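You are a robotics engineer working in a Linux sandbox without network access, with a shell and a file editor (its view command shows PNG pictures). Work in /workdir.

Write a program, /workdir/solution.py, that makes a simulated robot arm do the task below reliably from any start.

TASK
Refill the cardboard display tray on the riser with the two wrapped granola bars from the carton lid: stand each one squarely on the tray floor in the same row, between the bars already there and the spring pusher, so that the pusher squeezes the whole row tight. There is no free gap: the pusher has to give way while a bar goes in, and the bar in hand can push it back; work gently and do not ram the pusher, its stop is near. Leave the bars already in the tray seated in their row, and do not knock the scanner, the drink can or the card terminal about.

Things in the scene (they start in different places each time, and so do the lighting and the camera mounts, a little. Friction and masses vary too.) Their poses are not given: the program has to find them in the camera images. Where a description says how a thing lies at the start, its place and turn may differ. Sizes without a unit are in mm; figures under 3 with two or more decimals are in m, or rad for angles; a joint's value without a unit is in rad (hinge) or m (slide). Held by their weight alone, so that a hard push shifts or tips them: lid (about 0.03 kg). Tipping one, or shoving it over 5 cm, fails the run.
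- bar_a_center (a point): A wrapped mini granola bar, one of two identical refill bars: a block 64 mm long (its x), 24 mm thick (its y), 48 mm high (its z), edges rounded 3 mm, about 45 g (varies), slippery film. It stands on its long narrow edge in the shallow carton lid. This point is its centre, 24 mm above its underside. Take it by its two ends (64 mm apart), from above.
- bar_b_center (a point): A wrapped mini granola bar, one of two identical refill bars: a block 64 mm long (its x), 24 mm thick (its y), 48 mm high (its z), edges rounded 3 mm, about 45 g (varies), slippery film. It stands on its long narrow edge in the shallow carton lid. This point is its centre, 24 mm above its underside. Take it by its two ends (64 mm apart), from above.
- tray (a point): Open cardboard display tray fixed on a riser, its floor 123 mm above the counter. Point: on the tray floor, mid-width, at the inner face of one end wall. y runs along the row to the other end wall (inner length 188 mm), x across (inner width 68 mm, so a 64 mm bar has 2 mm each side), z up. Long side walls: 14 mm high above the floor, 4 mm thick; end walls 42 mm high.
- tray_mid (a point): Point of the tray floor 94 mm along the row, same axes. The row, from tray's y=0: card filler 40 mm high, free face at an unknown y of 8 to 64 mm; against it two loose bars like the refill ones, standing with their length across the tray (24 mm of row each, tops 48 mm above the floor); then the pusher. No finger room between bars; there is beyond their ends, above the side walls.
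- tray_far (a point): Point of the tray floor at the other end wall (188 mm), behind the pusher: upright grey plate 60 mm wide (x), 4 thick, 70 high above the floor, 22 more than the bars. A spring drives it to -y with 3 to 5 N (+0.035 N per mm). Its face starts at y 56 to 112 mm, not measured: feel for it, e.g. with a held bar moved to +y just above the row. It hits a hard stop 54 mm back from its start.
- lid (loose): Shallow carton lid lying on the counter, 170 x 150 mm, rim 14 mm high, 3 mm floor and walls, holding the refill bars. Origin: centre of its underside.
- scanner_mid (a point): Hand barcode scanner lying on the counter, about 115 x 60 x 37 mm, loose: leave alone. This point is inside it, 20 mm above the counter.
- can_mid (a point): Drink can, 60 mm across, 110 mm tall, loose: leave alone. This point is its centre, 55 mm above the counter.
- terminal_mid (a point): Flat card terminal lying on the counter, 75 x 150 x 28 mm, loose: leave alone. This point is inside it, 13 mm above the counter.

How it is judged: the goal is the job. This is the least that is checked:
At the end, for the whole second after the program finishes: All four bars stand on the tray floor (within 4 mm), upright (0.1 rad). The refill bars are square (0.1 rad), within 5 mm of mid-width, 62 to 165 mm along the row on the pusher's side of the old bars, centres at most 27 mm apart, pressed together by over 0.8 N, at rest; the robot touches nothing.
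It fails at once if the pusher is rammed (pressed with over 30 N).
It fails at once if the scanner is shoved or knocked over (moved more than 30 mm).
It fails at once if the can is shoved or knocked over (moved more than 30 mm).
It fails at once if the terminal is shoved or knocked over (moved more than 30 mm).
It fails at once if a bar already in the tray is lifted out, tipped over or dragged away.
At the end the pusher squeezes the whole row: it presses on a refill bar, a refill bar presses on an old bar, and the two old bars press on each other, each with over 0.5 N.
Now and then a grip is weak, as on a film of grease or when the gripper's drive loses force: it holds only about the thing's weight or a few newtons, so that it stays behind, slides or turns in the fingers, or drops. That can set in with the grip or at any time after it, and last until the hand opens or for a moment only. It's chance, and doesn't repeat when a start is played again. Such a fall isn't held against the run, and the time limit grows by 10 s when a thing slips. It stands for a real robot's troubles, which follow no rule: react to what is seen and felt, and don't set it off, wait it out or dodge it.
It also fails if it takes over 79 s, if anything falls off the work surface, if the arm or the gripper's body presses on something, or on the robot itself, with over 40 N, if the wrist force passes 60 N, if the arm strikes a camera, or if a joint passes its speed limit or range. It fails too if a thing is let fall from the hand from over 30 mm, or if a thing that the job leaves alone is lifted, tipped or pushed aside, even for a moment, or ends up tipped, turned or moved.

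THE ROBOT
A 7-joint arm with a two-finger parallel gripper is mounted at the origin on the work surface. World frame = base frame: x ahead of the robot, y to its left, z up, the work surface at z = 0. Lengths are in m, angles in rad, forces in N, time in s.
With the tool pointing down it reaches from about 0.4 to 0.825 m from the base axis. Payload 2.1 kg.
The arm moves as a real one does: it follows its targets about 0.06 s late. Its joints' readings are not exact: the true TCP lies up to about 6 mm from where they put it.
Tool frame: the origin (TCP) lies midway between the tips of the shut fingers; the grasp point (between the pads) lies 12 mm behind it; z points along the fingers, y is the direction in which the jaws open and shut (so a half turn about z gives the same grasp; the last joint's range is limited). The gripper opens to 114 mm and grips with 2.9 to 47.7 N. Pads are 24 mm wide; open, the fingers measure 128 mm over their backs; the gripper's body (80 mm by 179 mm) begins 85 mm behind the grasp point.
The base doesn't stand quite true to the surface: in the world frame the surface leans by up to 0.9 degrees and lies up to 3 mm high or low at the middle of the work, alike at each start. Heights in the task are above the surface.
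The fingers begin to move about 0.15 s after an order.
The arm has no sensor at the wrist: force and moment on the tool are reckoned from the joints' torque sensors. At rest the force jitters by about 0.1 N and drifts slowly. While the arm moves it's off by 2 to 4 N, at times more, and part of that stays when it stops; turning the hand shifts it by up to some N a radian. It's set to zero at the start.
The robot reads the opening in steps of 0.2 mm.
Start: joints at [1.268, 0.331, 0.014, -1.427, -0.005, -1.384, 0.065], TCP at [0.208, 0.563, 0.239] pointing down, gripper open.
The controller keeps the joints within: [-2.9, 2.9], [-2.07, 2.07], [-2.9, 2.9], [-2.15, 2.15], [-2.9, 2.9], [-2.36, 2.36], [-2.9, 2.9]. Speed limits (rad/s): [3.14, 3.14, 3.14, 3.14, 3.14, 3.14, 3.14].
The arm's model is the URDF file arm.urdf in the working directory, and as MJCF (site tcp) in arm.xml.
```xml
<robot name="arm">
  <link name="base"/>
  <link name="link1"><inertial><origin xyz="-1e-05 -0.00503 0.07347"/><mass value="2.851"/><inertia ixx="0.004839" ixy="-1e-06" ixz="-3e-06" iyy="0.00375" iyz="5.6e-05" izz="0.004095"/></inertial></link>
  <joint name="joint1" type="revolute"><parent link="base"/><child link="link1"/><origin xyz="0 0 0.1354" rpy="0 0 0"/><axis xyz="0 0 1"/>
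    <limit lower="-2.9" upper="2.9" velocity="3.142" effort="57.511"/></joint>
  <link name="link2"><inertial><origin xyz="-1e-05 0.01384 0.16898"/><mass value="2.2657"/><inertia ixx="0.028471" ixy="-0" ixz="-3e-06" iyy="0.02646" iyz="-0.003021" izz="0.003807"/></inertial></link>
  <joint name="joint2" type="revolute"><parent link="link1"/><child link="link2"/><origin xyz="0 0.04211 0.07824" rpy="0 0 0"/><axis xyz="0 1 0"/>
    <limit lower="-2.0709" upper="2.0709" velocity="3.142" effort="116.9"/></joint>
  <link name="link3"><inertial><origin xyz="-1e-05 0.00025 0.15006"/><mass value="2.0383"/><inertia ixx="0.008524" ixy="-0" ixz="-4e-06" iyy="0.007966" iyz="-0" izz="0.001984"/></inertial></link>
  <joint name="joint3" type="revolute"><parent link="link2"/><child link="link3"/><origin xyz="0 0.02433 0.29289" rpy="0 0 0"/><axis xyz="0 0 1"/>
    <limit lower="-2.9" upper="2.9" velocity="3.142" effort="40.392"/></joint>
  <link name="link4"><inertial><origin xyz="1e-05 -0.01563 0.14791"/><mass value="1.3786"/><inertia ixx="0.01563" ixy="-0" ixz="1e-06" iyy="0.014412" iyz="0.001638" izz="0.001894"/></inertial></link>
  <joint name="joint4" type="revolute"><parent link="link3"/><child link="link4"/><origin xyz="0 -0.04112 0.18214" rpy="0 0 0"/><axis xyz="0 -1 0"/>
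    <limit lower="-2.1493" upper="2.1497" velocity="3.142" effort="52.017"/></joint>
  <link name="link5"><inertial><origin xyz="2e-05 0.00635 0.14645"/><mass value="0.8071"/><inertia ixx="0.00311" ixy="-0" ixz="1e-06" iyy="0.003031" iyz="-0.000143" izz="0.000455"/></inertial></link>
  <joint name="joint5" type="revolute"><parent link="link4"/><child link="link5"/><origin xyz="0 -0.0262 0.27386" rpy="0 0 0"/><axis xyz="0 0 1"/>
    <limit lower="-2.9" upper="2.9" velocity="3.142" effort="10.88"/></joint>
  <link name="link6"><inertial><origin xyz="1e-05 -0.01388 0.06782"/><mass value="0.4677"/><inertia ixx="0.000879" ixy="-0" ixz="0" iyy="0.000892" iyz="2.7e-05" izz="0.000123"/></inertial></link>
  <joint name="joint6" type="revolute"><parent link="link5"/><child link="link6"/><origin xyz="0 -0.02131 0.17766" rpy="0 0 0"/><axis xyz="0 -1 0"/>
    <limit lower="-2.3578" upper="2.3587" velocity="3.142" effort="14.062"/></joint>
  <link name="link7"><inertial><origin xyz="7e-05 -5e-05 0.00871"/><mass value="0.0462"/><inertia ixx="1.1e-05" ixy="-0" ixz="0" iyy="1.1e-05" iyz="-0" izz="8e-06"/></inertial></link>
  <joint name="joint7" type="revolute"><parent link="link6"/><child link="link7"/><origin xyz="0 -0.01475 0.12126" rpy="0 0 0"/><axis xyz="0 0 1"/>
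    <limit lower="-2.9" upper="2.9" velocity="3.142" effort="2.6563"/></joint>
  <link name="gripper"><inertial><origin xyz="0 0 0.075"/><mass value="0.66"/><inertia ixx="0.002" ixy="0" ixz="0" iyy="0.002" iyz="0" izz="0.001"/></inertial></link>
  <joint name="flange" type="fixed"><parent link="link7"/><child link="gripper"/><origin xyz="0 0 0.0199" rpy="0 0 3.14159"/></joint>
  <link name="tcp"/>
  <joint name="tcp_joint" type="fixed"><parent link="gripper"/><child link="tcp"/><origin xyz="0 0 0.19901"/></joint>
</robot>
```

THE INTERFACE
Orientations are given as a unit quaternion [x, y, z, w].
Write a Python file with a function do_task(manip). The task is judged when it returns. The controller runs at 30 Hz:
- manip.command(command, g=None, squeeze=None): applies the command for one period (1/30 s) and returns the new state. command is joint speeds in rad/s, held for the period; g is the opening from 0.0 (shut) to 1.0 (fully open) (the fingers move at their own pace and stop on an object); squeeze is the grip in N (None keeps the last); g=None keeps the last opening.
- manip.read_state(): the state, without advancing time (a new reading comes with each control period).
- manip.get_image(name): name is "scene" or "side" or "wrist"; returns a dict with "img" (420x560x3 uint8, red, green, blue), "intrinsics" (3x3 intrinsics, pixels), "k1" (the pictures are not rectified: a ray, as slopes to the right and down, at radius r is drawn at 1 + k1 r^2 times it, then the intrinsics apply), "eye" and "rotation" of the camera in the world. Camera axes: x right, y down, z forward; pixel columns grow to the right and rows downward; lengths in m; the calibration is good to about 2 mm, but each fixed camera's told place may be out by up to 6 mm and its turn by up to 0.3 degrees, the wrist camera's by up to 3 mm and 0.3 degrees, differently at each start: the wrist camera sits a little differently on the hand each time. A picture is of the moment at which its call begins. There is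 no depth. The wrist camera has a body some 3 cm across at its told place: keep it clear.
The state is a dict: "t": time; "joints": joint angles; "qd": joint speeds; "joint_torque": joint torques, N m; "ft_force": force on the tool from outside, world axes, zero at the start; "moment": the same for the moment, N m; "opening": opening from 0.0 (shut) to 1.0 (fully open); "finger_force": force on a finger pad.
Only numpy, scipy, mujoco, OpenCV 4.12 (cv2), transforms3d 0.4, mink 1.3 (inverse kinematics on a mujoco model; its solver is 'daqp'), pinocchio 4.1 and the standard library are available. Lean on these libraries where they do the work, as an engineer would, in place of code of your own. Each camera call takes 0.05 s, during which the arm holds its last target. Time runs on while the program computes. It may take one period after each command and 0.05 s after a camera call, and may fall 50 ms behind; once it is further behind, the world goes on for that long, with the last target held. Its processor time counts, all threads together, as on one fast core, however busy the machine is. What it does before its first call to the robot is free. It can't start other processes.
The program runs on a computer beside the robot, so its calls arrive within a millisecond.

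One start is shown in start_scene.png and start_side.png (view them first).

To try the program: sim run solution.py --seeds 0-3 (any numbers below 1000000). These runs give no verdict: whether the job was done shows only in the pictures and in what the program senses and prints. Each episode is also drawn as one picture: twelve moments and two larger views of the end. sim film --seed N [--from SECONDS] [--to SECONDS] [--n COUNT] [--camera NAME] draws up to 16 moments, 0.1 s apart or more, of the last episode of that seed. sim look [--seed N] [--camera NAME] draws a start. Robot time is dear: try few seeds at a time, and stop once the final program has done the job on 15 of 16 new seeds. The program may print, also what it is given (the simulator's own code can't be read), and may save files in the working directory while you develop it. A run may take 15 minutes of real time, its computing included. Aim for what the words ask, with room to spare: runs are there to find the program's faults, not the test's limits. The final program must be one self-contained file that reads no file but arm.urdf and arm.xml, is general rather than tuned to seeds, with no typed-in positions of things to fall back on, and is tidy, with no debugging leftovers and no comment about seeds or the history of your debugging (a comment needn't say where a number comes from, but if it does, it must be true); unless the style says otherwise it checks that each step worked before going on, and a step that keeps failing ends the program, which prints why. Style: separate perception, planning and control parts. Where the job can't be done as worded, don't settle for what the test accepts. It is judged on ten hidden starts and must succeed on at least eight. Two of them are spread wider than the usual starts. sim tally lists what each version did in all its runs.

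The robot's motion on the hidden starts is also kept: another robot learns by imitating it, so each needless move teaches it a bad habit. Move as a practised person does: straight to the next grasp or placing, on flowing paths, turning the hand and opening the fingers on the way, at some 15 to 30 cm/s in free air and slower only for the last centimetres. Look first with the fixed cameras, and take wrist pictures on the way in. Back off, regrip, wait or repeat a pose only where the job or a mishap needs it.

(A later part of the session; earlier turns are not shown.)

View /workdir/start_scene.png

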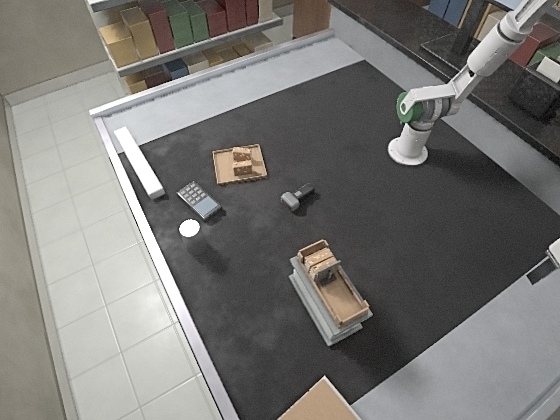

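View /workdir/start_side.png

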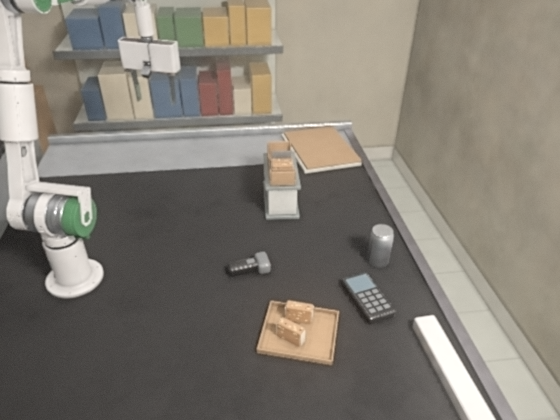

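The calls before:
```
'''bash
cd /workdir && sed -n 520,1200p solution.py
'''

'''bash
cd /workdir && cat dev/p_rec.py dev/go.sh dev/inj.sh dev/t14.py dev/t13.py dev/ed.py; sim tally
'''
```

```text

        def best(start, angles, half, depths, step):
            trials = []
            for angle, z in product(np.radians(angles), depths):
                R = turn("y", angle) @ start[:3, :3]
                centres = level_grid(start[:2, 3], (half, 0), step, z)[0]
                scores = (self.likeness(view, R, centres)
                          + 0.6 * edges.bar_scores(view.hand[:3, :3] @ R, apply(view.hand, centres)))
                trials.append(Sighting(pose(centres[scores.argmax()], R), scores.max()))
            return max(trials, key=lambda trial: trial.score).T

        rough = best(self.pose, np.arange(-84, 85, 7), 0.024, np.arange(-0.02, 0.024, 0.004), MM)
        self.pose = best(rough, np.arange(-8, 9, 2), 0.004, rough[2, 3] + np.arange(-4, 5) * MM, 0.5 * MM)

    def recognise(self, view, expected):
        """The bar's pose after it was set down at about the expected one, or None if it isn't there."""
        trials = []
        for yaw, rise in product(np.radians(np.arange(-6, 7, 2)), (-3 * MM, 0, 3 * MM)):
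            T = pose(expected[:3, 3], turn("z", yaw) @ expected[:3, :3])
            centres = level_grid(T[:2, 3], (0.012, 0.012), MM, T[2, 3] + rise).reshape(-1, 3)
            scores = self.likeness(view, view.hand[:3, :3].T @ T[:3, :3], apply(inv(view.hand), centres))
            trials.append(Sighting(pose(centres[scores.argmax()], T[:3, :3]), scores.max()))
        best = max(trials, key=lambda trial: trial.score)
        return best.T if best.score > 0.42 else None


def top_up(views, T):
    """The same pose of a bar lying on its side, with z towards its flecked edge: its underside has no flecks."""
    def flecked(view, axis, sign):
        pixels = view.project(apply(T, face_patch(axis, sign, 5 * MM, MM)))
        return norm(sample(view.flecks, pixels).std((0, 1)) * (0.5, 1, 1))

    def sight(view, sign):
        return sign * unit(apply(inv(T), view.eye))[2] * view.K[0, 0] / norm(view.eye - T[:3, 3])

    view, sign = max(product(views, (-1, 1)), key=lambda pair: sight(*pair))
    seen_is_top = flecked(view, 2, sign) > 0.5 * flecked(view, 1, np.sign(T[2, 1]))
    return T if seen_is_top == (sign > 0) else T @ pose(rotation=np.diag((1, -1, -1)))


def resting_height(R):
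    return abs(R[2]) @ (BAR / 2 - BAR_ROUNDING) + BAR_ROUNDING


def patchiness(view, T):
    """How much the colour changes from row to row on a supposed bar's faces; a real bar's are even but for flecks."""
    sight, total, area = apply(inv(T), view.eye), 0.0, 1e-9
    for axis, sign in product((1, 2), (-1, 1)):
        facing = (sign * sight[axis] - BAR[axis] / 2) / norm(sight)
        if facing > 0.2:
            rows = np.median(np.log(sample(view.smooth, view.project(apply(T, face_patch(axis, sign, 4 * MM, MM)))) + 10), axis=1)
            total += facing * BAR[3 - axis] * np.ptp(rows[:, 0]) + facing * BAR[3 - axis] * np.ptp(rows[:, 0] - rows[:, 2])
            area += facing * BAR[3 - axis]
    return total / area


def stray_places(scene, near):
    """Points on the surfaces around a place where a lost bar could have come to rest: on the counter, and on the tray."""
    step = 40 * MM
    ground = level_grid(near[:2], (0.24, 0.24), step, scene.lid[2, 3]).reshape(-1, 3)
    ground = ground[riser_solid(scene.tray).clearance(ground) > -10 * MM]
    ground[lid_solid(scene.lid).clearance(ground) < MM, 2] += LID_FLOOR
    start = scene.pusher - scene.row * BAR[1]
    tray = [(0, y, BAR[2]) for y in np.arange(scene.pusher - 0.025, start - 0.02, -step)]
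    tray += [(0, y, 0) for y in (*np.arange(scene.pusher + 0.04, TRAY_LENGTH, step), *np.arange(0.025, start - 0.01, step))]
    tray = apply(scene.tray, tray)
    return ground, tray[norm((tray - near)[:, :2], axis=1) < 0.15]


def find_stray_bar(views, scene, near):
    """A bar that stands, lies or leans somewhere around a place; the wrist picture is the first of the views."""
    ground, tray = stray_places(scene, near)
    around = ground[:, None] + level_grid((0, 0), (0.02, 0.02), 0.01, 0.02).reshape(-1, 3)
    tan = np.array([sample(view.tanness, view.project(around)) * view.inside(view.project(around)) for view in views])
    ground = ground[np.sort(tan, axis=0)[-2].max(1) > 0.7]
    maps = [EdgeMap(view, near, 0.35) for view in views]
    taken = [*scene.waiting_solids(8 * MM), scene.filled_tray()]

    def plausibility(T, score):
        spots = apply(T, EdgeMap.FACE_SPOTS * BAR / 4)
        tan = np.median([sample(view.tanness, view.project(spots)[None]).mean() for view in views])
        free = all(solid.clearance(spots).min() > 0 for solid in taken)
        leaning = 0.1 < abs(T[2, 2]) < 0.99
        return free * score * min(1, tan + 0.2) - 0.4 * min(patchiness(views[0], T), 0.8) - 0.08 * leaning

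    def sightings(place, pitch, yaws, reach, step, count):
        lean = turn("x", pitch)
        centres = level_grid(place, (reach, reach), step, place[2] + resting_height(lean))
        return [(Sighting(T, plausibility(T, score)), place[2], pitch)
                for T, score in best_bars(maps, [turn("z", yaw) @ lean for yaw in yaws], centres, count)]

    level, slants = (0, np.pi / 2), np.radians([-65, -45, -25, 25, 45, 65])
    all_round, row_yaws = np.arange(12) * np.pi / 12, heading(scene.tray[:3, 0]) + np.radians([-12, 0, 12])
    rough = []
    for place, pitch, yaws in [*product([*ground, *tray], level, [all_round]), *product(tray, slants, [row_yaws])]:
        rough += sightings(place, pitch, yaws, 0.021, 3 * MM, 4)
    fine = []
    for (T, _), z, pitch in sorted(rough, key=lambda trial: -trial[0].score)[:10]:
        fine += sightings(np.r_[T[:2, 3], z], pitch, heading(T[:3, 0]) + np.radians(np.arange(-9, 10, 3)), 0.004, MM, 1)
    return max((trial[0] for trial in fine), key=lambda sighting: sighting.score, default=Sighting(None, 0.0))


# ---- the first look, with the fixed cameras

def rectangle_kernel(size, yaw, step, ring=25 * MM):
    """Mean inside a turned rectangle minus mean over a ring around it."""
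    reach = np.hypot(*size) / 2 + ring
    local = level_grid((0, 0), (reach, reach), step, 0) @ turn("z", yaw)
    beyond = (abs(local[..., :2]) - np.divide(size, 2)).max(-1)
    inner = np.clip(0.5 - beyond / step, 0, 1)
    outer = np.clip(0.5 - (beyond - ring) / step, 0, 1) - inner
    return (inner / inner.sum() - outer / outer.sum()).astype(np.float32)


def find_rectangle(views, z, size):
    """The tan rectangle that the fixed cameras both see at height z, within the arm's reach."""
    step, yaws = 7 * MM, np.arange(18) * np.pi / 18
    grid = level_grid((0.5, 0), (0.45, 0.75), step, z)
    pixels = [view.project(grid) for view in views]
    seen = np.array([view.inside(p) for view, p in zip(views, pixels)])
    tan = np.array([sample(view.tanness, p) for view, p in zip(views, pixels)])
    evidence = (np.where(seen, tan, 0.4).min(0) * seen.any(0)).astype(np.float32)
    scores = np.array([cv2.filter2D(evidence, -1, rectangle_kernel(size, yaw, step)) for yaw in yaws])
    scores[:, norm(grid[..., :2], axis=-1) > 0.85] = 0
    i, row, column = np.unravel_index(scores.argmax(), scores.shape)
    return Sighting(pose(grid[row, column], turn("z", yaws[i])), scores.max())


def mean_pose(fits):
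    T = max(fits, key=lambda f: f.support).T.copy()
    T[:3, 3] = np.average([f.T[:3, 3] for f in fits], axis=0, weights=[f.support ** 4 + 1e-6 for f in fits])
    return T


def find_tray(views):
    """The tray's pose and the pusher's place along it, or None."""
    centre, score = find_rectangle(views, TRAY_FLOOR + 20 * MM, (80 * MM, 200 * MM))
    if score < 0.3:
        return None
    trials = [[fit_level(view, tray_solid(centre @ pose((0, shift - TRAY_LENGTH / 2, -20 * MM)))) for view in views]
              for shift in (-0.03, 0, 0.03)]
    fits = max(trials, key=lambda f: f[0].support + f[1].support - 10 * norm((f[0].T - f[1].T)[:3, 3]))
    ways = (pose(), pose((0, TRAY_LENGTH, 0), turn("z", np.pi)))
    places = np.arange(PUSHER_START[0] - 3 * MM, PUSHER_START[1] + 4 * MM, 3 * MM)
    agreement = np.array([sum(pusher_agreement(view, fit.T @ way, places, 2) for view, fit in zip(views, fits)) for way in ways])
    i, j = np.unravel_index(agreement.argmax(), agreement.shape)
    return mean_pose(fits) @ ways[i], places[j]


def find_lid(views):
    """The lid's pose and the poses in it of its two bars, or None."""
    rim, score = find_rectangle(views, LID[2], LID[:2])
    if score < 0.35:
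        return None
    trials = [[fit_level(view, lid_solid(rim @ pose((0, 0, -LID[2]), turn("z", yaw)))) for view in views] for yaw in (0, np.pi / 2)]
    fits = [fit._replace(T=fit.T @ pose((0, 0, -LID[2] / 2))) for fit in max(trials, key=lambda f: f[0].support + f[1].support)]
    grid = level_grid((0, 0), LID[:2] / 2 - 20 * MM, 3 * MM, LID_FLOOR + BAR[2] / 2).reshape(-1, 3)
    rotations = [turn("z", yaw) for yaw in np.arange(18) * np.pi / 18]
    scores = 0
    for view, fit in zip(views, fits):
        edges = EdgeMap(view, rim[:3, 3], 0.13)
        scores += fit.support * np.array([edges.bar_scores(fit.T[:3, :3] @ R, apply(fit.T, grid)) for R in rotations])
    bars = []
    for _ in range(2):
        i, j = np.unravel_index(scores.argmax(), scores.shape)
        bars.append(pose(grid[j], rotations[i]))
        scores[:, norm(grid - grid[j], axis=1) < 40 * MM] = -1
    return mean_pose(fits), bars


# ================================================================================== planning

GRIP_DEPTH = 3 * MM             # fingertips beyond the bar's centre; they stay above the tray's side walls
APPROACH_OPENING = 88 * MM
ROW_CLEARANCE = 5.5 * MM        # between the row's top and the bar that travels over it
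GAP = 3 * MM                    # play along the row as a bar goes down; for the second the stop leaves 6 mm
WRIST_RANGE = 2.7
LEAN_RANGE = (-1.15, 0.7)
POINT_DOWN = np.diag([1.0, -1.0, -1.0])


def hand_pose(target):
    """A target is (x, y, z, yaw, lean); the hand leans about its jaws' axis, towards its camera."""
    return pose(target[:3], turn("z", target[3]) @ turn("y", target[4]) @ POINT_DOWN)


def hand_target(T):
    """The target for a hand pose, with its yaw in the range that the last joint allows."""
    yaw = heading(T[:2, 3]) + wrap(heading(T[:3, 1]) + np.pi / 2 - heading(T[:2, 3]))
    return np.r_[T[:3, 3], yaw, np.arctan2(-T[2, 0], -T[2, 2])]


def shifted(target, shift):
    return target + np.r_[shift, 0, 0]


def raised(target, height):
    return shifted(target, (0, 0, height))


def upright_lean(held):
    """The lean of the hand at which the held bar is upright."""
    return np.arctan2(-held[0, 2], -held[2, 2])


def fit_to_insert(held):
    """Whether the bar sits square enough in the hand for the pads to pass beside its neighbours."""
    x, _, z = held[:3, 3]
    return abs(upright_lean(held)) < 0.08 and max(abs(held[0, 0]), abs(held[2, 0])) < 0.1 and abs(x) < 4 * MM and -7 * MM < z < 8 * MM


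def hand_points():
    """Points on the fingers, open and shut on a bar, and on the gripper's body and camera."""
    outer = APPROACH_OPENING / MM / 2 + 7
    fingers = product((-12, 0, 12), [s * y for s in (-1, 1) for y in np.linspace(35, outer, 5)], (0, -8, -20, -45, -70))
    body = product((-40, 0, 40), np.linspace(-90, 90, 7), (-97, -150))
    return np.array([*fingers, *body, (92, 22, -165)]) * MM


Grasp = namedtuple("Grasp", "target held")


def grasp_options(bar, leans, depths):
    for way, lean, depth in product((0.5, -0.5), leans, depths):
        hand = hand_pose(np.r_[bar[:3, 3], heading(bar[:3, 0]) + way * np.pi, lean]) @ pose((0, 0, depth))
        grasp = Grasp(hand_target(hand), standard_grip(inv(hand) @ bar))
        if abs(grasp.target[3] - heading(grasp.target)) < WRIST_RANGE:
            yield grasp


def setting_lean(held):
    """The lean at which to set the held bar down: upright if the hand can lean that far, else on its side."""
    for quarters in (0, 1, -1, 2):
        lean = wrap(upright_lean(held) + quarters * np.pi / 2)
        if LEAN_RANGE[0] - 0.15 < lean < LEAN_RANGE[1] + 0.15:
            return np.clip(lean, *LEAN_RANGE)


def plan_grasp(bar, scene, yaw):
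    """The grasp by the bar's ends that keeps clear of things, needs the fewest regrips and turns the hand least."""
    ground = block(scene.lid @ pose((0, 0, -0.5)), (4, 4, 1), GREY)
    row_ends = Solid(scene.tray, [(-50, 50, scene.pusher / MM - 24 * scene.row, scene.pusher / MM, 0, 49, TAN, 0)])
    obstacles = [ground, row_ends, lid_rim(scene.lid), riser_solid(scene.tray), scene.filled_tray(), *scene.waiting_solids()]
    points = hand_points()

    def cost(grasp):
        clearance = min(solid.clearance(apply(hand_pose(grasp.target), points)).min() for solid in obstacles)
        regrips = sum([not fit_to_insert(grasp.held), abs(upright_lean(grasp.held) - setting_lean(grasp.held)) > 0.05])
        turning = abs(grasp.target[3] - yaw) + abs(grasp.target[3] - heading(scene.tray[:3, 1]))
        shallow = (grasp.held[2, 3] + GRIP_DEPTH) / MM
        return 2 * max(2 - clearance / MM, 0) + 4 * regrips + 0.2 * turning + 2 * abs(grasp.target[4]) + 0.15 * shallow

    leans = (0,) if abs(bar[2, 2]) > 0.99 else np.radians([-20, 0, 20, 28])
    return min(grasp_options(bar, leans, (GRIP_DEPTH, 0, -4 * MM, -8 * MM)), key=cost)


def holding_target(held, spot, yaw, lean=0.0):
    """The hand target that holds the bar with its underside on a spot and its length square to the yaw."""
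    askew = heading((turn("y", lean) @ POINT_DOWN @ held[:3, :3])[:, 0]) + np.pi / 2
    R = hand_pose([0, 0, 0, yaw - askew, lean])[:3, :3]
    centre = spot + (0, 0, resting_height(R @ held[:3, :3]))
    return hand_target(pose(centre - R @ held[:3, 3], R))


def row_target(scene, held, y, bottom):
    """The hand target that holds the bar square across the tray, y along it and bottom above its floor."""
    return holding_target(held, apply(scene.tray, (0, y, bottom)), heading(scene.tray[:3, 1]))


def settled(bar, z):
    """The pose that a bar comes to when it is let go on a surface at height z."""
    quarters = np.round(np.arctan2(bar[2, 1], bar[2, 2]) / (np.pi / 2))
    R = turn("z", heading(bar[:3, 0])) @ turn("x", quarters * np.pi / 2)
    return pose((*bar[:2, 3], z + resting_height(R)), R)


def route(start, goal, scene, hang):
    """Waypoints to the goal that take the hand, and what hangs below its tips, over the tray where it passes near."""
    line = np.linspace(start, goal, 60)
    on_riser = line[:, :3] * (1, 1, 0) + (0, 0, TRAY_FLOOR / 2)
    near = np.flatnonzero(riser_solid(scene.tray).clearance(on_riser) < 60 * MM)
    safe = scene.tray[2, 3] + PUSHER_HEIGHT + hang + 12 * MM
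    ends = sorted({*near[:1], *near[-1:]})
    return [np.r_[line[i, :2], safe, line[i, 3:]] for i in ends if line[i, 2] < safe - MM] + [goal]


# =================================================================================== control

PERIOD = 1 / 30
LAG = 0.06
JOINT_SPEED = 2.4
TURN_SPEED = 1.5
FREE_SPEED = 0.28
RAMP = 0.4


class Stroke:
    """A straight move at even speed with cosine ramps. Strokes add up, so overlapping ones round their corner."""
< truncated lines 299-335 >
...      self.state = self.manip.command(np.zeros(7))
        self.config.update(self.state["joints"])
        self.forces.append(self.state["ft_force"])
        self.history.append(np.r_[self.state["t"], self.config.q])
        self.target = self.goal = hand_target(self.hand)
        view = View(self.manip.get_image("wrist"))
        view.hand, view.opening = self.hand, self.opening
        self.hand_in_camera, self.camera_shift = inv(view.T) @ view.hand, wrist_camera_shift(view)

    @property
    def hand(self):
        self.measured.update(self.state["joints"])
        return self.measured.get_transform_frame_to_world("tcp", "site").as_matrix()

    @property
    def opening(self):
        return self.state["opening"] * FULL_OPENING

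    @property
    def grip(self):
        return self.state["finger_force"]

    @property
    def force(self):
        return np.mean(self.forces, axis=0)

    @property
    def time_left(self):
        return max((s.left for s in self.strokes), default=0.0)

    def look(self):
        view = View(self.manip.get_image("wrist"))
        view.hand, view.opening = view.T @ self.hand_in_camera, self.opening
        view.T[:3, 3] += view.hand[:3, :3] @ self.camera_shift
        return view

    def fingers(self, opening, squeeze=None):
        self.opening_order, self.squeeze = opening / FULL_OPENING, squeeze

    def move(self, goal, speed, ramp=RAMP):
        """Begin a stroke to the goal, on top of those still under way."""
        delta = goal - self.goal
        self.strokes.append(Stroke(delta, max(norm(delta[:3]) / speed, abs(delta[3:]).max() / TURN_SPEED), ramp))
        self.goal = np.array(goal)

    def travel(self, waypoints):
        """Flow through the waypoints; returns as the stroke to the last one begins."""
        for waypoint in waypoints:
            self.run(left=RAMP)
            self.move(waypoint, FREE_SPEED)

    def steer(self, goal, duration=0.3):
        """Bend the move under way towards a corrected goal."""
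        delta = goal - self.goal
        duration = max(duration, norm(delta[:3]) / 0.05, abs(delta[3:]).max() / 0.6)
        self.strokes.append(Stroke(delta, duration / 2, duration / 2))
        self.goal = np.array(goal)

    def brake(self, ramp):
        stroke = Stroke(self.velocity * ramp, ramp, ramp, t=ramp)
        self.strokes, self.goal = [stroke], self.target + stroke.to_go

    def lower(self, goal, speed, limit, left=0.0, ramp=0.25):
        """Move down to the goal; if something bears the hand with over limit, ease off there and return True."""
        base = self.force[2]
        self.move(goal, speed, ramp)
        if not self.run(left, until=lambda: self.force[2] - base > limit):
            return False
        self.strokes, self.goal = [], self.target
        self.steer(np.r_[self.goal[:2], self.hand[2, 3], self.goal[3:]], 0.13)
        return True

    def run(self, left=0.0, until=lambda: False):
        """Play on until that much time is left of the strokes; True if the condition came about first."""
        while self.time_left > left:
            self.step()
            if until():
                return True
        return False

    def wait(self, duration, until=lambda: False):
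        for _ in range(round(duration / PERIOD)):
            if until():
                return True
            self.step()
        return until()

    def step(self):
        for stroke in self.strokes:
            stroke.t += PERIOD
        self.strokes = [s for s in self.strokes if s.left > 0]
        target = self.goal - sum(s.to_go for s in self.strokes)
        self.velocity, self.target = (target - self.target) / PERIOD, target
        before = self.config.q
        self.reach.set_target(mink.SE3.from_matrix(hand_pose(target)))
        for _ in range(2):
            change = mink.solve_ik(self.config, [self.reach, self.posture], 1.0, "daqp", 1e-6, limits=self.limits)
            self.config.integrate_inplace(change, 1.0)
        speeds = (self.config.q - before) / PERIOD
        speeds /= max(1.0, abs(speeds).max() / JOINT_SPEED)
        self.config.update(before + speeds * PERIOD)
        self.state = self.manip.command(speeds + self._retrim(speeds) / PERIOD, g=self.opening_order, squeeze=self.squeeze)
        self.history.extend([np.r_[self.state["t"] - PERIOD, before], np.r_[self.state["t"], self.config.q]])
        self.forces.append(self.state["ft_force"])
        if self.watch:
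            self.watch()

    def _retrim(self, speeds):
        """Slowly take out the joints' error that friction leaves; returns the change of the trim."""
        if not self.trimming:
            return np.zeros(7)
        times, *joints = np.transpose(self.history)
        due = np.array([np.interp(self.state["t"] - LAG, times, q) for q in joints])
        error = np.clip(due - self.state["joints"], -0.004, 0.004)
        gain = 0.1 / (1 + (abs(speeds).max() / 0.4) ** 2)
        before, self.trim = self.trim, np.clip(self.trim + gain * error, -0.015, 0.015)
        return self.trim - before


# ======================================================================================= job

GRIP_FORCE = 38.0
WEAK_GRIP = 18.0
ATTEMPTS = 6


class Mishap(Exception):
    """Something went wrong with the bar in hand that another try may put right."""


class Failure(Exception):
    """The job can't go on."""


class Job:
    def __init__(self, manip):
        self.manip, self.arm = manip, Arm(manip)
        self.scene = None
        self.held = None        # the bar in the hand
        self.picked_at = None   # the pose it was picked up from
        self.last_seen = None   # where the bar was last known to be

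    def say(self, message):
        print(f"{self.arm.state['t']:5.1f} s: {message}")

    def fixed_views(self):
        return [View(self.manip.get_image(name)) for name in ("scene", "side")]

    def run(self):
        self.survey()
        while self.scene.waiting:
            self.refill()
            self.say(f"{self.scene.row} bars stand in the row")
        self.arm.run()

    def survey(self):
        views = self.fixed_views()
        tray, lid = find_tray(views), find_lid(views)
        if tray is None or lid is None:
            raise Failure(f"the fixed cameras don't show the {'tray' if tray is None else 'lid'}")
        self.scene = Scene(*tray, *lid)
        self.scene.waiting.sort(key=lambda bar: norm((self.scene.lid @ bar - self.scene.tray)[:3, 3]))
        self.arm.start()

    def refill(self):
        """Bring the next bar into the row, whatever befalls it on the way."""
        in_lid = self.scene.waiting.pop(0)
        bar, at_hand = self.scene.lid @ in_lid, False
        for _ in range(ATTEMPTS):
            try:
                self.pick(bar if at_hand else self.approach(bar, in_lid))
                self.carry()
                self.open_gap()
                self.lower_into_gap()
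                return self.leave_row()
            except Mishap as mishap:
                self.say(mishap)
            in_lid, bar = None, self.let_go()
            at_hand = bar is not None
            if not at_hand:
                self.overlook()
                if self.bar_in_gap():
                    return self.press_home()
                bar = self.find_bar()
        raise Failure(f"the bar isn't in the row after {ATTEMPTS} tries")

    # ---- the usual steps

    def approach(self, bar, in_lid):
        """Bring the fingers down round the bar, correcting the aim from a picture on the way; returns the bar's pose."""
        arm, scene = self.arm, self.scene
        self.last_seen = bar[:3, 3]
        grasp = plan_grasp(bar, scene, arm.goal[3])
        height = 0.125 if bar[2, 3] < TRAY_FLOOR else 0.09
        arm.fingers(APPROACH_OPENING)
        arm.travel(route(arm.goal, raised(grasp.target, height), scene, 10 * MM))
        arm.run(left=RAMP - 0.05)
        arm.move(raised(grasp.target, 0.055), 0.15)
        arm.run(left=RAMP + 0.1)
        seen = self.see_bar(arm.look(), bar, in_lid)
        if seen.score < 0.45:
            raise Mishap("the bar isn't where it was expected")
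        target = hand_target(seen.T @ inv(bar) @ hand_pose(grasp.target))
        arm.steer(raised(target, 0.055))
        arm.run(left=RAMP - 0.05)
        if arm.lower(target, 0.12, 12, left=0.15, ramp=0.35) and arm.hand[2, 3] > target[2] + 8 * MM:
            raise Mishap("the fingers met something on the way down")
        return seen.T

    def see_bar(self, view, bar, in_lid):
        """The bar in a wrist picture; for one that still stands in the lid, the lid's rim gives the height."""
        if in_lid is not None:
            lid = fit_lid(view, self.scene.lid, [block(bar, BAR + 12 * MM, IGNORED), *self.scene.waiting_solids(6 * MM)])
            if lid.support > 0.5:
                if self.scene.row == 2:     # the same counter bears the riser
                    self.scene.tray[2, 3] = lid.T[2, 3] + TRAY_FLOOR
                self.scene.lid = lid.T
                bar = lid.T @ in_lid
        return refine_bar(view, bar, 6 * MM if in_lid is None else 12 * MM)

    def pick(self, bar):
        """Close the fingers on the bar, and note how it sits in them."""
        arm = self.arm
        self.picked_at, self.last_seen = bar, bar[:3, 3]
        for _ in range(3):
            arm.fingers(0.0, GRIP_FORCE)
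            arm.wait(1.2, until=lambda: (arm.grip > 0.3 and arm.opening < BAR[0] + 4 * MM) or arm.opening < BAR[0] - 4 * MM)
            firm = arm.wait(0.25, until=lambda: arm.grip > 0.7 * GRIP_FORCE)
            if not -0.4 * MM < arm.opening - BAR[0] < 5 * MM:
                raise Mishap("the fingers didn't close on the bar's ends")
            if firm:
                self.held = HeldBar(arm.look(), bar)
                arm.watch = self.watch_grip
                return
            self.say("the grip feels weak: gripping again")
            self.release()
        raise Mishap("the grip stays weak")

    def holding(self):
        return self.arm.opening > BAR[0] - 3 * MM and self.held is not None

    def watch_grip(self):
        """A weak grip is acted on at once where the bar can be set down close by."""
        if not self.holding():
            raise Mishap("the bar has left the fingers")
        self.last_seen = apply(self.arm.hand, self.held.pose[:3, 3])
        _, y, z = self.scene.in_tray(self.last_seen)
        over_row = y > 0 and BAR[2] * 1.5 < z < BAR[2] * 1.5 + 15 * MM
        if self.arm.grip < WEAK_GRIP and (over_row or self.just_lifted()):
            raise Mishap("the grip has gone weak")

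    def just_lifted(self):
        return self.picked_at[2, 3] < TRAY_FLOOR and norm((self.last_seen - self.picked_at[:3, 3])[:2]) < 0.04

    def release(self):
        self.arm.watch, self.held = None, None
        self.arm.fingers(APPROACH_OPENING)
        if not self.arm.wait(1.0, until=lambda: self.arm.opening > BAR[0] + 10 * MM):
            raise Failure("the fingers don't open")

    def see_tray(self, view, pusher, rough=False):
        bar = block(view.hand @ self.held.pose, BAR - 1.5 * MM, TAN)
        return fit_tray(view, self.scene.tray, pusher, self.scene.row, [bar], rough)

    def update_tray(self, view, rough):
        """Correct the tray and the resting pusher; if the picture won't do, take another at rest."""
        for attempt in range(3):
            fit = self.see_tray(view, self.scene.pusher, rough or attempt == 1)
            if fit.support > 0.45:
                self.scene.tray, self.scene.pusher = fit.T, fit.slide
                return
            self.arm.run()
            view = self.arm.look()
        raise Failure("the wrist camera can't make out the tray")

    def check_grip(self, view):
        if self.held.has_moved(view):
            raise Mishap("the bar has moved in the fingers")
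        if self.arm.grip < WEAK_GRIP:
            raise Mishap("the grip has gone weak")

    def bar_in_tray(self):
        return self.scene.in_tray(apply(self.arm.hand, self.held.pose[:3, 3]))

    def carry(self):
        """Lift the bar and bring it to the head of the row."""
        arm, scene = self.arm, self.scene
        from_counter = arm.goal[2] < TRAY_FLOOR
        lifted = raised(arm.goal, 0.1 if from_counter else 0.035)
        arm.move(lifted, 0.24 if from_counter else 0.12)
        head = -0.035 if from_counter else min(scene.pusher - 0.04, scene.in_tray(lifted[:3])[1])
        arm.travel(route(lifted, row_target(scene, self.held.pose, head, 0.085), scene, 20 * MM))
        arm.run(left=0.3)
        if scene.row == 2 and from_counter:
            view = arm.look()
            self.update_tray(view, rough=True)
            self.check_grip(view)
        else:
            self.check_grip(arm.look())
        if not fit_to_insert(self.held.pose):
            raise Mishap("the bar doesn't sit square in the fingers")

    def open_gap(self):
        """Come in just above the row and press the pusher back with the bar."""
        arm, scene = self.arm, self.scene
        offset = 0.0    # of the bar's face from where it is thought to be, as the pusher shows it

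        def face_at(y, clearance=ROW_CLEARANCE):
            return row_target(scene, self.held.pose, y - offset - BAR[1] / 2, BAR[2] + clearance)

        def face():
            return self.bar_in_tray()[1] + offset + BAR[1] / 2

        def jammed():
            return (free_force - arm.force) @ scene.tray[:3, 1] > 15

        arm.move(face_at(scene.pusher - 16 * MM, 13 * MM), 0.15)
        arm.run(left=0.2)
        view = arm.look()
        self.check_grip(view)
        self.update_tray(view, rough=False)
        arm.move(face_at(scene.pusher - 4 * MM), 0.06, 0.25)
        arm.run(left=0.25)

        wide, free_force = scene.pusher + BAR[1] + GAP, arm.force
        arm.move(face_at(wide), 0.04, 0.25)
        arm.run(until=lambda: face() > scene.pusher - 3 * MM)
        arm.trimming = False    # the arm gives as it meets the spring, and the trim would wind up
        arm.run(until=lambda: face() > scene.pusher + 7 * MM or jammed())
        self.check_grip(arm.look())
        if arm.run(left=0.3, until=jammed):
            raise Mishap("the pusher doesn't give way")
        arm.trimming = True
        for _ in range(3):
            if arm.run(left=0.04, until=jammed):
                raise Mishap("the pusher doesn't give way")
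            arm.wait(0.5, until=lambda: abs(face() - wide) < 1.2 * MM)
            view = arm.look()
            self.check_grip(view)
            fit = self.see_tray(view, face())
            pusher = scene.in_tray(apply(fit.T, (0, fit.slide, PUSHER_HEIGHT)))[1]
            if fit.support < 0.35 or abs(pusher - face()) > 5 * MM:
                raise Mishap("the pusher isn't following the bar")
            offset += pusher - face()
            arm.steer(face_at(wide), 0.2)
            if abs(pusher - wide) < 2.2 * MM:
                return
```

```text


import pickle as _pk
np.set_printoptions(precision=3,suppress=True)
_views=[];_vi=View.__init__;_notes=[]
def _now(): return _log[-1][1]['t'] if _log else 0
def _init(self,shot):
    _vi(self,shot);self.dbg=[];self.t=_now();self.shot=shot;_views.append(self)
View.__init__=_init
_log=[];_do=do_task;_job=[]
_fo=fit_outline
def fit_outline(view,T,o,resp,sp,re):
    f=_fo(view,T,o,resp,sp,re)
    col=(0,0,255) if resp is any_edge else (255,0,0)
    view.dbg=[d for d in view.dbg if d[3]!=col]+[(f.T,o,f.slide,col)];return f
def _tap(name,show):
    g=globals();f=g[name]
    def w(*a,**k):
        r=f(*a,**k);print('%5.2f   %s'%(_now(),name),show(r,*a));return r
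    g[name]=w
def _hs(T): return '%s lean %.1f yaw %.1f roll %.1f'%(T[:3,3]*1e3,np.degrees(upright_lean(T)),np.degrees(T[0,0]),np.degrees(T[2,0]))
_hi,_hm,_hf=HeldBar.__init__,HeldBar.has_moved,HeldBar.follow
def _hinit(s,v,e): _hi(s,v,e);print('%5.2f   held'%_now(),_hs(s.pose),'exp',(inv(v.hand)@e)[:3,3]*1e3,'open %.1f'%(v.opening*1e3))
def _hmov(s,v):
    sh=np.arange(-8,8.1,.25)*MM;l=s.likeness(v,s.pose[:3,:3],s.pose[:3,3]+np.outer(sh,(1,0,0)));print('%5.2f     like %.2f at %.2f'%(_now(),l.max(),sh[l.argmax()]*1e3));return _hm(s,v)
def _hfol(s,v): _hf(s,v);print('%5.2f   follow'%_now(),_hs(s.pose));v.dbg.append((v.hand@s.pose,bar_outline(v,v.hand@s.pose),0,(0,255,0)))
HeldBar.__init__,HeldBar.has_moved,HeldBar.follow=_hinit,_hmov,_hfol
_tap('refine_bar',lambda r,v,T,_:'%s d %s %.2f'%(r.T[:3,3]*1e3,(r.T-T)[:2,3]*1e3,r.score))
_tap('fit_tray',lambda r,v,T,p,*a:'%s %.2f pusher %.1f (exp %.1f) sup %.2f'%(r.T[:3,3]*1e3,np.degrees(heading(r.T[:3,1])),r.slide*1e3,p*1e3,r.support))
_lw=Arm.lower
def _lower(s,*a,**k):
    r=_lw(s,*a,**k);j=_job[0]
    if j.held is not None and (r or a[1]<.03): print('%5.2f   lower'%_now(),r,j.scene.in_tray(apply(s.hand,j.held.pose[:3,3]))*1e3-[0,j.scene.pusher*1e3+12,24],'held',j.held.pose[:3,3]*1e3,'open %.1f'%(s.opening*1e3))
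    return r
Arm.lower=_lower
_ji=Job.__init__
def _jinit(s,m): _ji(s,m);_job.append(s)
Job.__init__=_jinit
_fs=find_stray_bar
def find_stray_bar(views,scene,near):
    r=_fs(views,scene,near);_notes.append(([_views.index(v) for v in views],{k:np.copy(v) for k,v in vars(scene).items()},near))
    if r.T is not None:
        for v in views: v.dbg.append((r.T,bar_outline(v,r.T),0,(0,255,0)))
    return r
class _M:
    def __init__(s,m): s.m=m
    def __getattr__(s,k): return getattr(s.m,k)
    def command(s,c,g=None,squeeze=None):
        c,g,squeeze=_inject(s,c,g,squeeze)
        st=s.m.command(c,g=g,squeeze=squeeze);_log.append((c,st,g));return st
def _inject(s,c,g,sq): return c,g,sq
def do_task(m):
    try: _do(_M(m))
    finally:
        _pk.dump((_log,[dict(shot=v.shot,T=v.T,hand=v.hand,opening=v.opening,t=v.t,notes=_notes,dbg=[(T,tuple(o),s,c) for T,o,s,c in v.dbg]) for v in _views]),open('/workdir/data/last.pkl','wb'))

_hr=HeldBar.recognise
def _hrec(s,v,e):
    r=_hr(s,v,e);print('%5.2f   recognise'%_now(),None if r is None else ((r-e)[:3,3]*1e3,s.likeness(v,v.hand[:3,:3].T@r[:3,:3],apply(inv(v.hand),r[None,:3,3]))));return r
HeldBar.recognise=_hrec
#!/bin/bash
cd /workdir; cp solution.py dev/sol.py; cat solution.py dev/p_rec.py $EXTRA > dev/rec.py
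for s in "$@"; do sim run dev/rec.py --seeds $s | grep -v '^1 run'; mv data/last.pkl data/r$s$TAG.pkl; done
#!/bin/bash
# inj.sh seed "[(method, nth call, delay, kind)]"
cat > /workdir/dev/x_inj.py <<EOF
_plan=$2
_armed=[];_count={};_mode=[None,0]
def _hook(name):
    f=getattr(Job,name)
    def w(s,*a):
        _count[name]=_count.get(name,0)+1
        for m,n,d,k in _plan:
            if m==name and n==_count[name]: _armed.append((_now()+d,k))
        return f(s,*a)
    setattr(Job,name,w)
for _n in {p[0] for p in _plan}: _hook(_n)
def _cmd(s,c,g=None,squeeze=None):
    for a in list(_armed):
        if _now()>=a[0]: _armed.remove(a);_mode[:]=a[1],_now();print('%5.2f *** inject'%_now(),a[1])
    if _mode[0] in('limp','drive'):
        if g: _mode[0]=None
        else: squeeze=2.9
    if _mode[0]=='drop':
        if _now()-_mode[1]<.3: g=.62
        else: _mode[0]=None
    st=s.m.command(c,g=g,squeeze=squeeze)
    if _mode[0]=='limp' and st['finger_force']>.5: st=dict(st,finger_force=38.)
    _log.append((c,st,g));return st
_M.command=_cmd
EOF
EXTRA=dev/x_inj.py TAG=${3:-i} /workdir/dev/go.sh $1
import sys,time;sys.path.insert(0,'dev')
from show import *
log,V=load('3i');V=[v for v in V if abs(v.t-30.9)<.1][1:]
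sheet([crop(S,v,[.568,.25,.18],(h,h),300/h) for v,h in zip(V,(45,45,110))],3,'a.png')
for s in range(20):
    D=pickle.load(open(f'data/s{s}.pkl','rb'));V=[S.View(D['scene']),S.View(D['side'])];t=time.process_time()
    step=.005;g=S.level_grid((.55,0),(.35,.55),step,.11);r=np.linalg.norm(S.level_grid((0,0),(.045,.045),step,0),axis=-1)
    sc=[]
    for v in V:
        px=v.project(g);L=S.sample(np.log(v.smooth[...,2]+15)*1,px).astype(np.float32);tan=S.sample(v.tanness,px)
        inner=(r<.024).astype(np.float32);inner/=inner.sum();m=cv2.filter2D(L,-1,inner);sd=np.sqrt(np.maximum(cv2.filter2D(L*L,-1,inner)-m*m,0))
        a=S.heading(S.level_grid((0,0),(.045,.045),step,0).transpose(2,0,1));o=[]
        for k in range(8):
            ring=((r>.033)&(r<.044)&(abs(S.wrap(a-k*np.pi/4))<np.pi/8+.01)).astype(np.float32);o.append(m-cv2.filter2D(L,-1,ring/ring.sum()))
        sc.append(cv2.dilate((np.sort(o,0)[1:5].mean(0)-sd-cv2.filter2D(tan,-1,inner))*v.inside(px),np.ones((3,3))))
    m=np.min(sc,0);i=np.unravel_index(m.argmax(),m.shape);m2=m.copy();m2[np.linalg.norm(g-g[i],axis=-1)<.06]=-1
    print(s,g[i][:2],round(m.max(),2),round(m2.max(),2),round(time.process_time()-t,3))
import sys,time;sys.path.insert(0,'dev')
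from show import *
ims=[]
for name in sys.argv[1:]:
  log,V=load(name);notes=pickle.load(open(f'data/r{name}.pkl','rb'))[1][0]['notes']
  for idx,sc,near in notes:
    views=[V[i] for i in idx];scene=S.Scene(sc['tray'],float(sc['pusher']),sc['lid'],list(sc['waiting']),int(sc['row']))
    t=time.process_time();r=S.find_stray_bar(views,scene,near)
    if r.T is None: print(name,views[0].t,None);continue
    print(name,'%.1f'%views[0].t,r.T[:3,3]*1e3,r.T[2,:3].round(2),round(r.score,2),round(time.process_time()-t,2))
    for v in views:
        hw=100 if v.hand is not None else 40
        ims.append(crop(S,v,r.T[:3,3],(hw,hw),105/hw,[(r.T,S.bar_outline(v,r.T),0,(0,255,0))]))
sheet(ims,9,'a.png')
class F:
    def __init__(s): s.s=open('/workdir/solution.py').read()
    def r(s,a,b):
        assert s.s.count(a)==1,(s.s.count(a),a); s.s=s.s.replace(a,b)
    def span(s,a,b,new):
        i=s.s.index(a);j=s.s.index(b,i);s.s=s.s[:i]+new+s.s[j:]
    def w(s): open('/workdir/solution.py','w').write(s.s)
version 1, dev/grab.py: 2 runs, on seeds 0-1; peak wrist force 0 N, highest fall 0 mm, largest shift of a thing to be left alone 0 mm
version 2, dev/grab.py: 20 runs, on seeds 0-19; peak wrist force 0 N, highest fall 0 mm, largest shift of a thing to be left alone 0 mm
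version 3, dev/fly.py: 1 runs, on seeds 0; peak wrist force 3 N, highest fall 0 mm, largest shift of a thing to be left alone 0 mm
version 4, dev/rec.py: 1 runs, on seeds 0; peak wrist force 20 N, highest fall 1 mm, largest shift of a thing to be left alone 0 mm
version 5, dev/rec.py: 2 runs, on seeds 0,6; peak wrist force 31 N, highest fall 0 mm, largest shift of a thing to be left alone 0 mm
version 6, dev/rec.py: 14 runs, on seeds 1-3,7-8,10-17,19; peak wrist force 4 N, highest fall 0 mm, largest shift of a thing to be left alone 0 mm
version 7, dev/rec.py: 3 runs, on seeds 2,6,17; peak wrist force 16 N, highest fall 14 mm, largest shift of a thing to be left alone 0 mm
version 8, dev/rec.py: 3 runs, on seeds 2,12,17; peak wrist force 18 N, highest fall 8 mm, largest shift of a thing to be left alone 0 mm
version 9, dev/rec.py: 1 runs, on seeds 3; peak wrist force 56 N, highest fall 0 mm, largest shift of a thing to be left alone 1 mm
version 10, dev/rec.py: 1 runs, on seeds 8; peak wrist force 33 N, highest fall 100 mm, largest shift of a thing to be left alone 3 mm
The program as it stands hasn't run.
```

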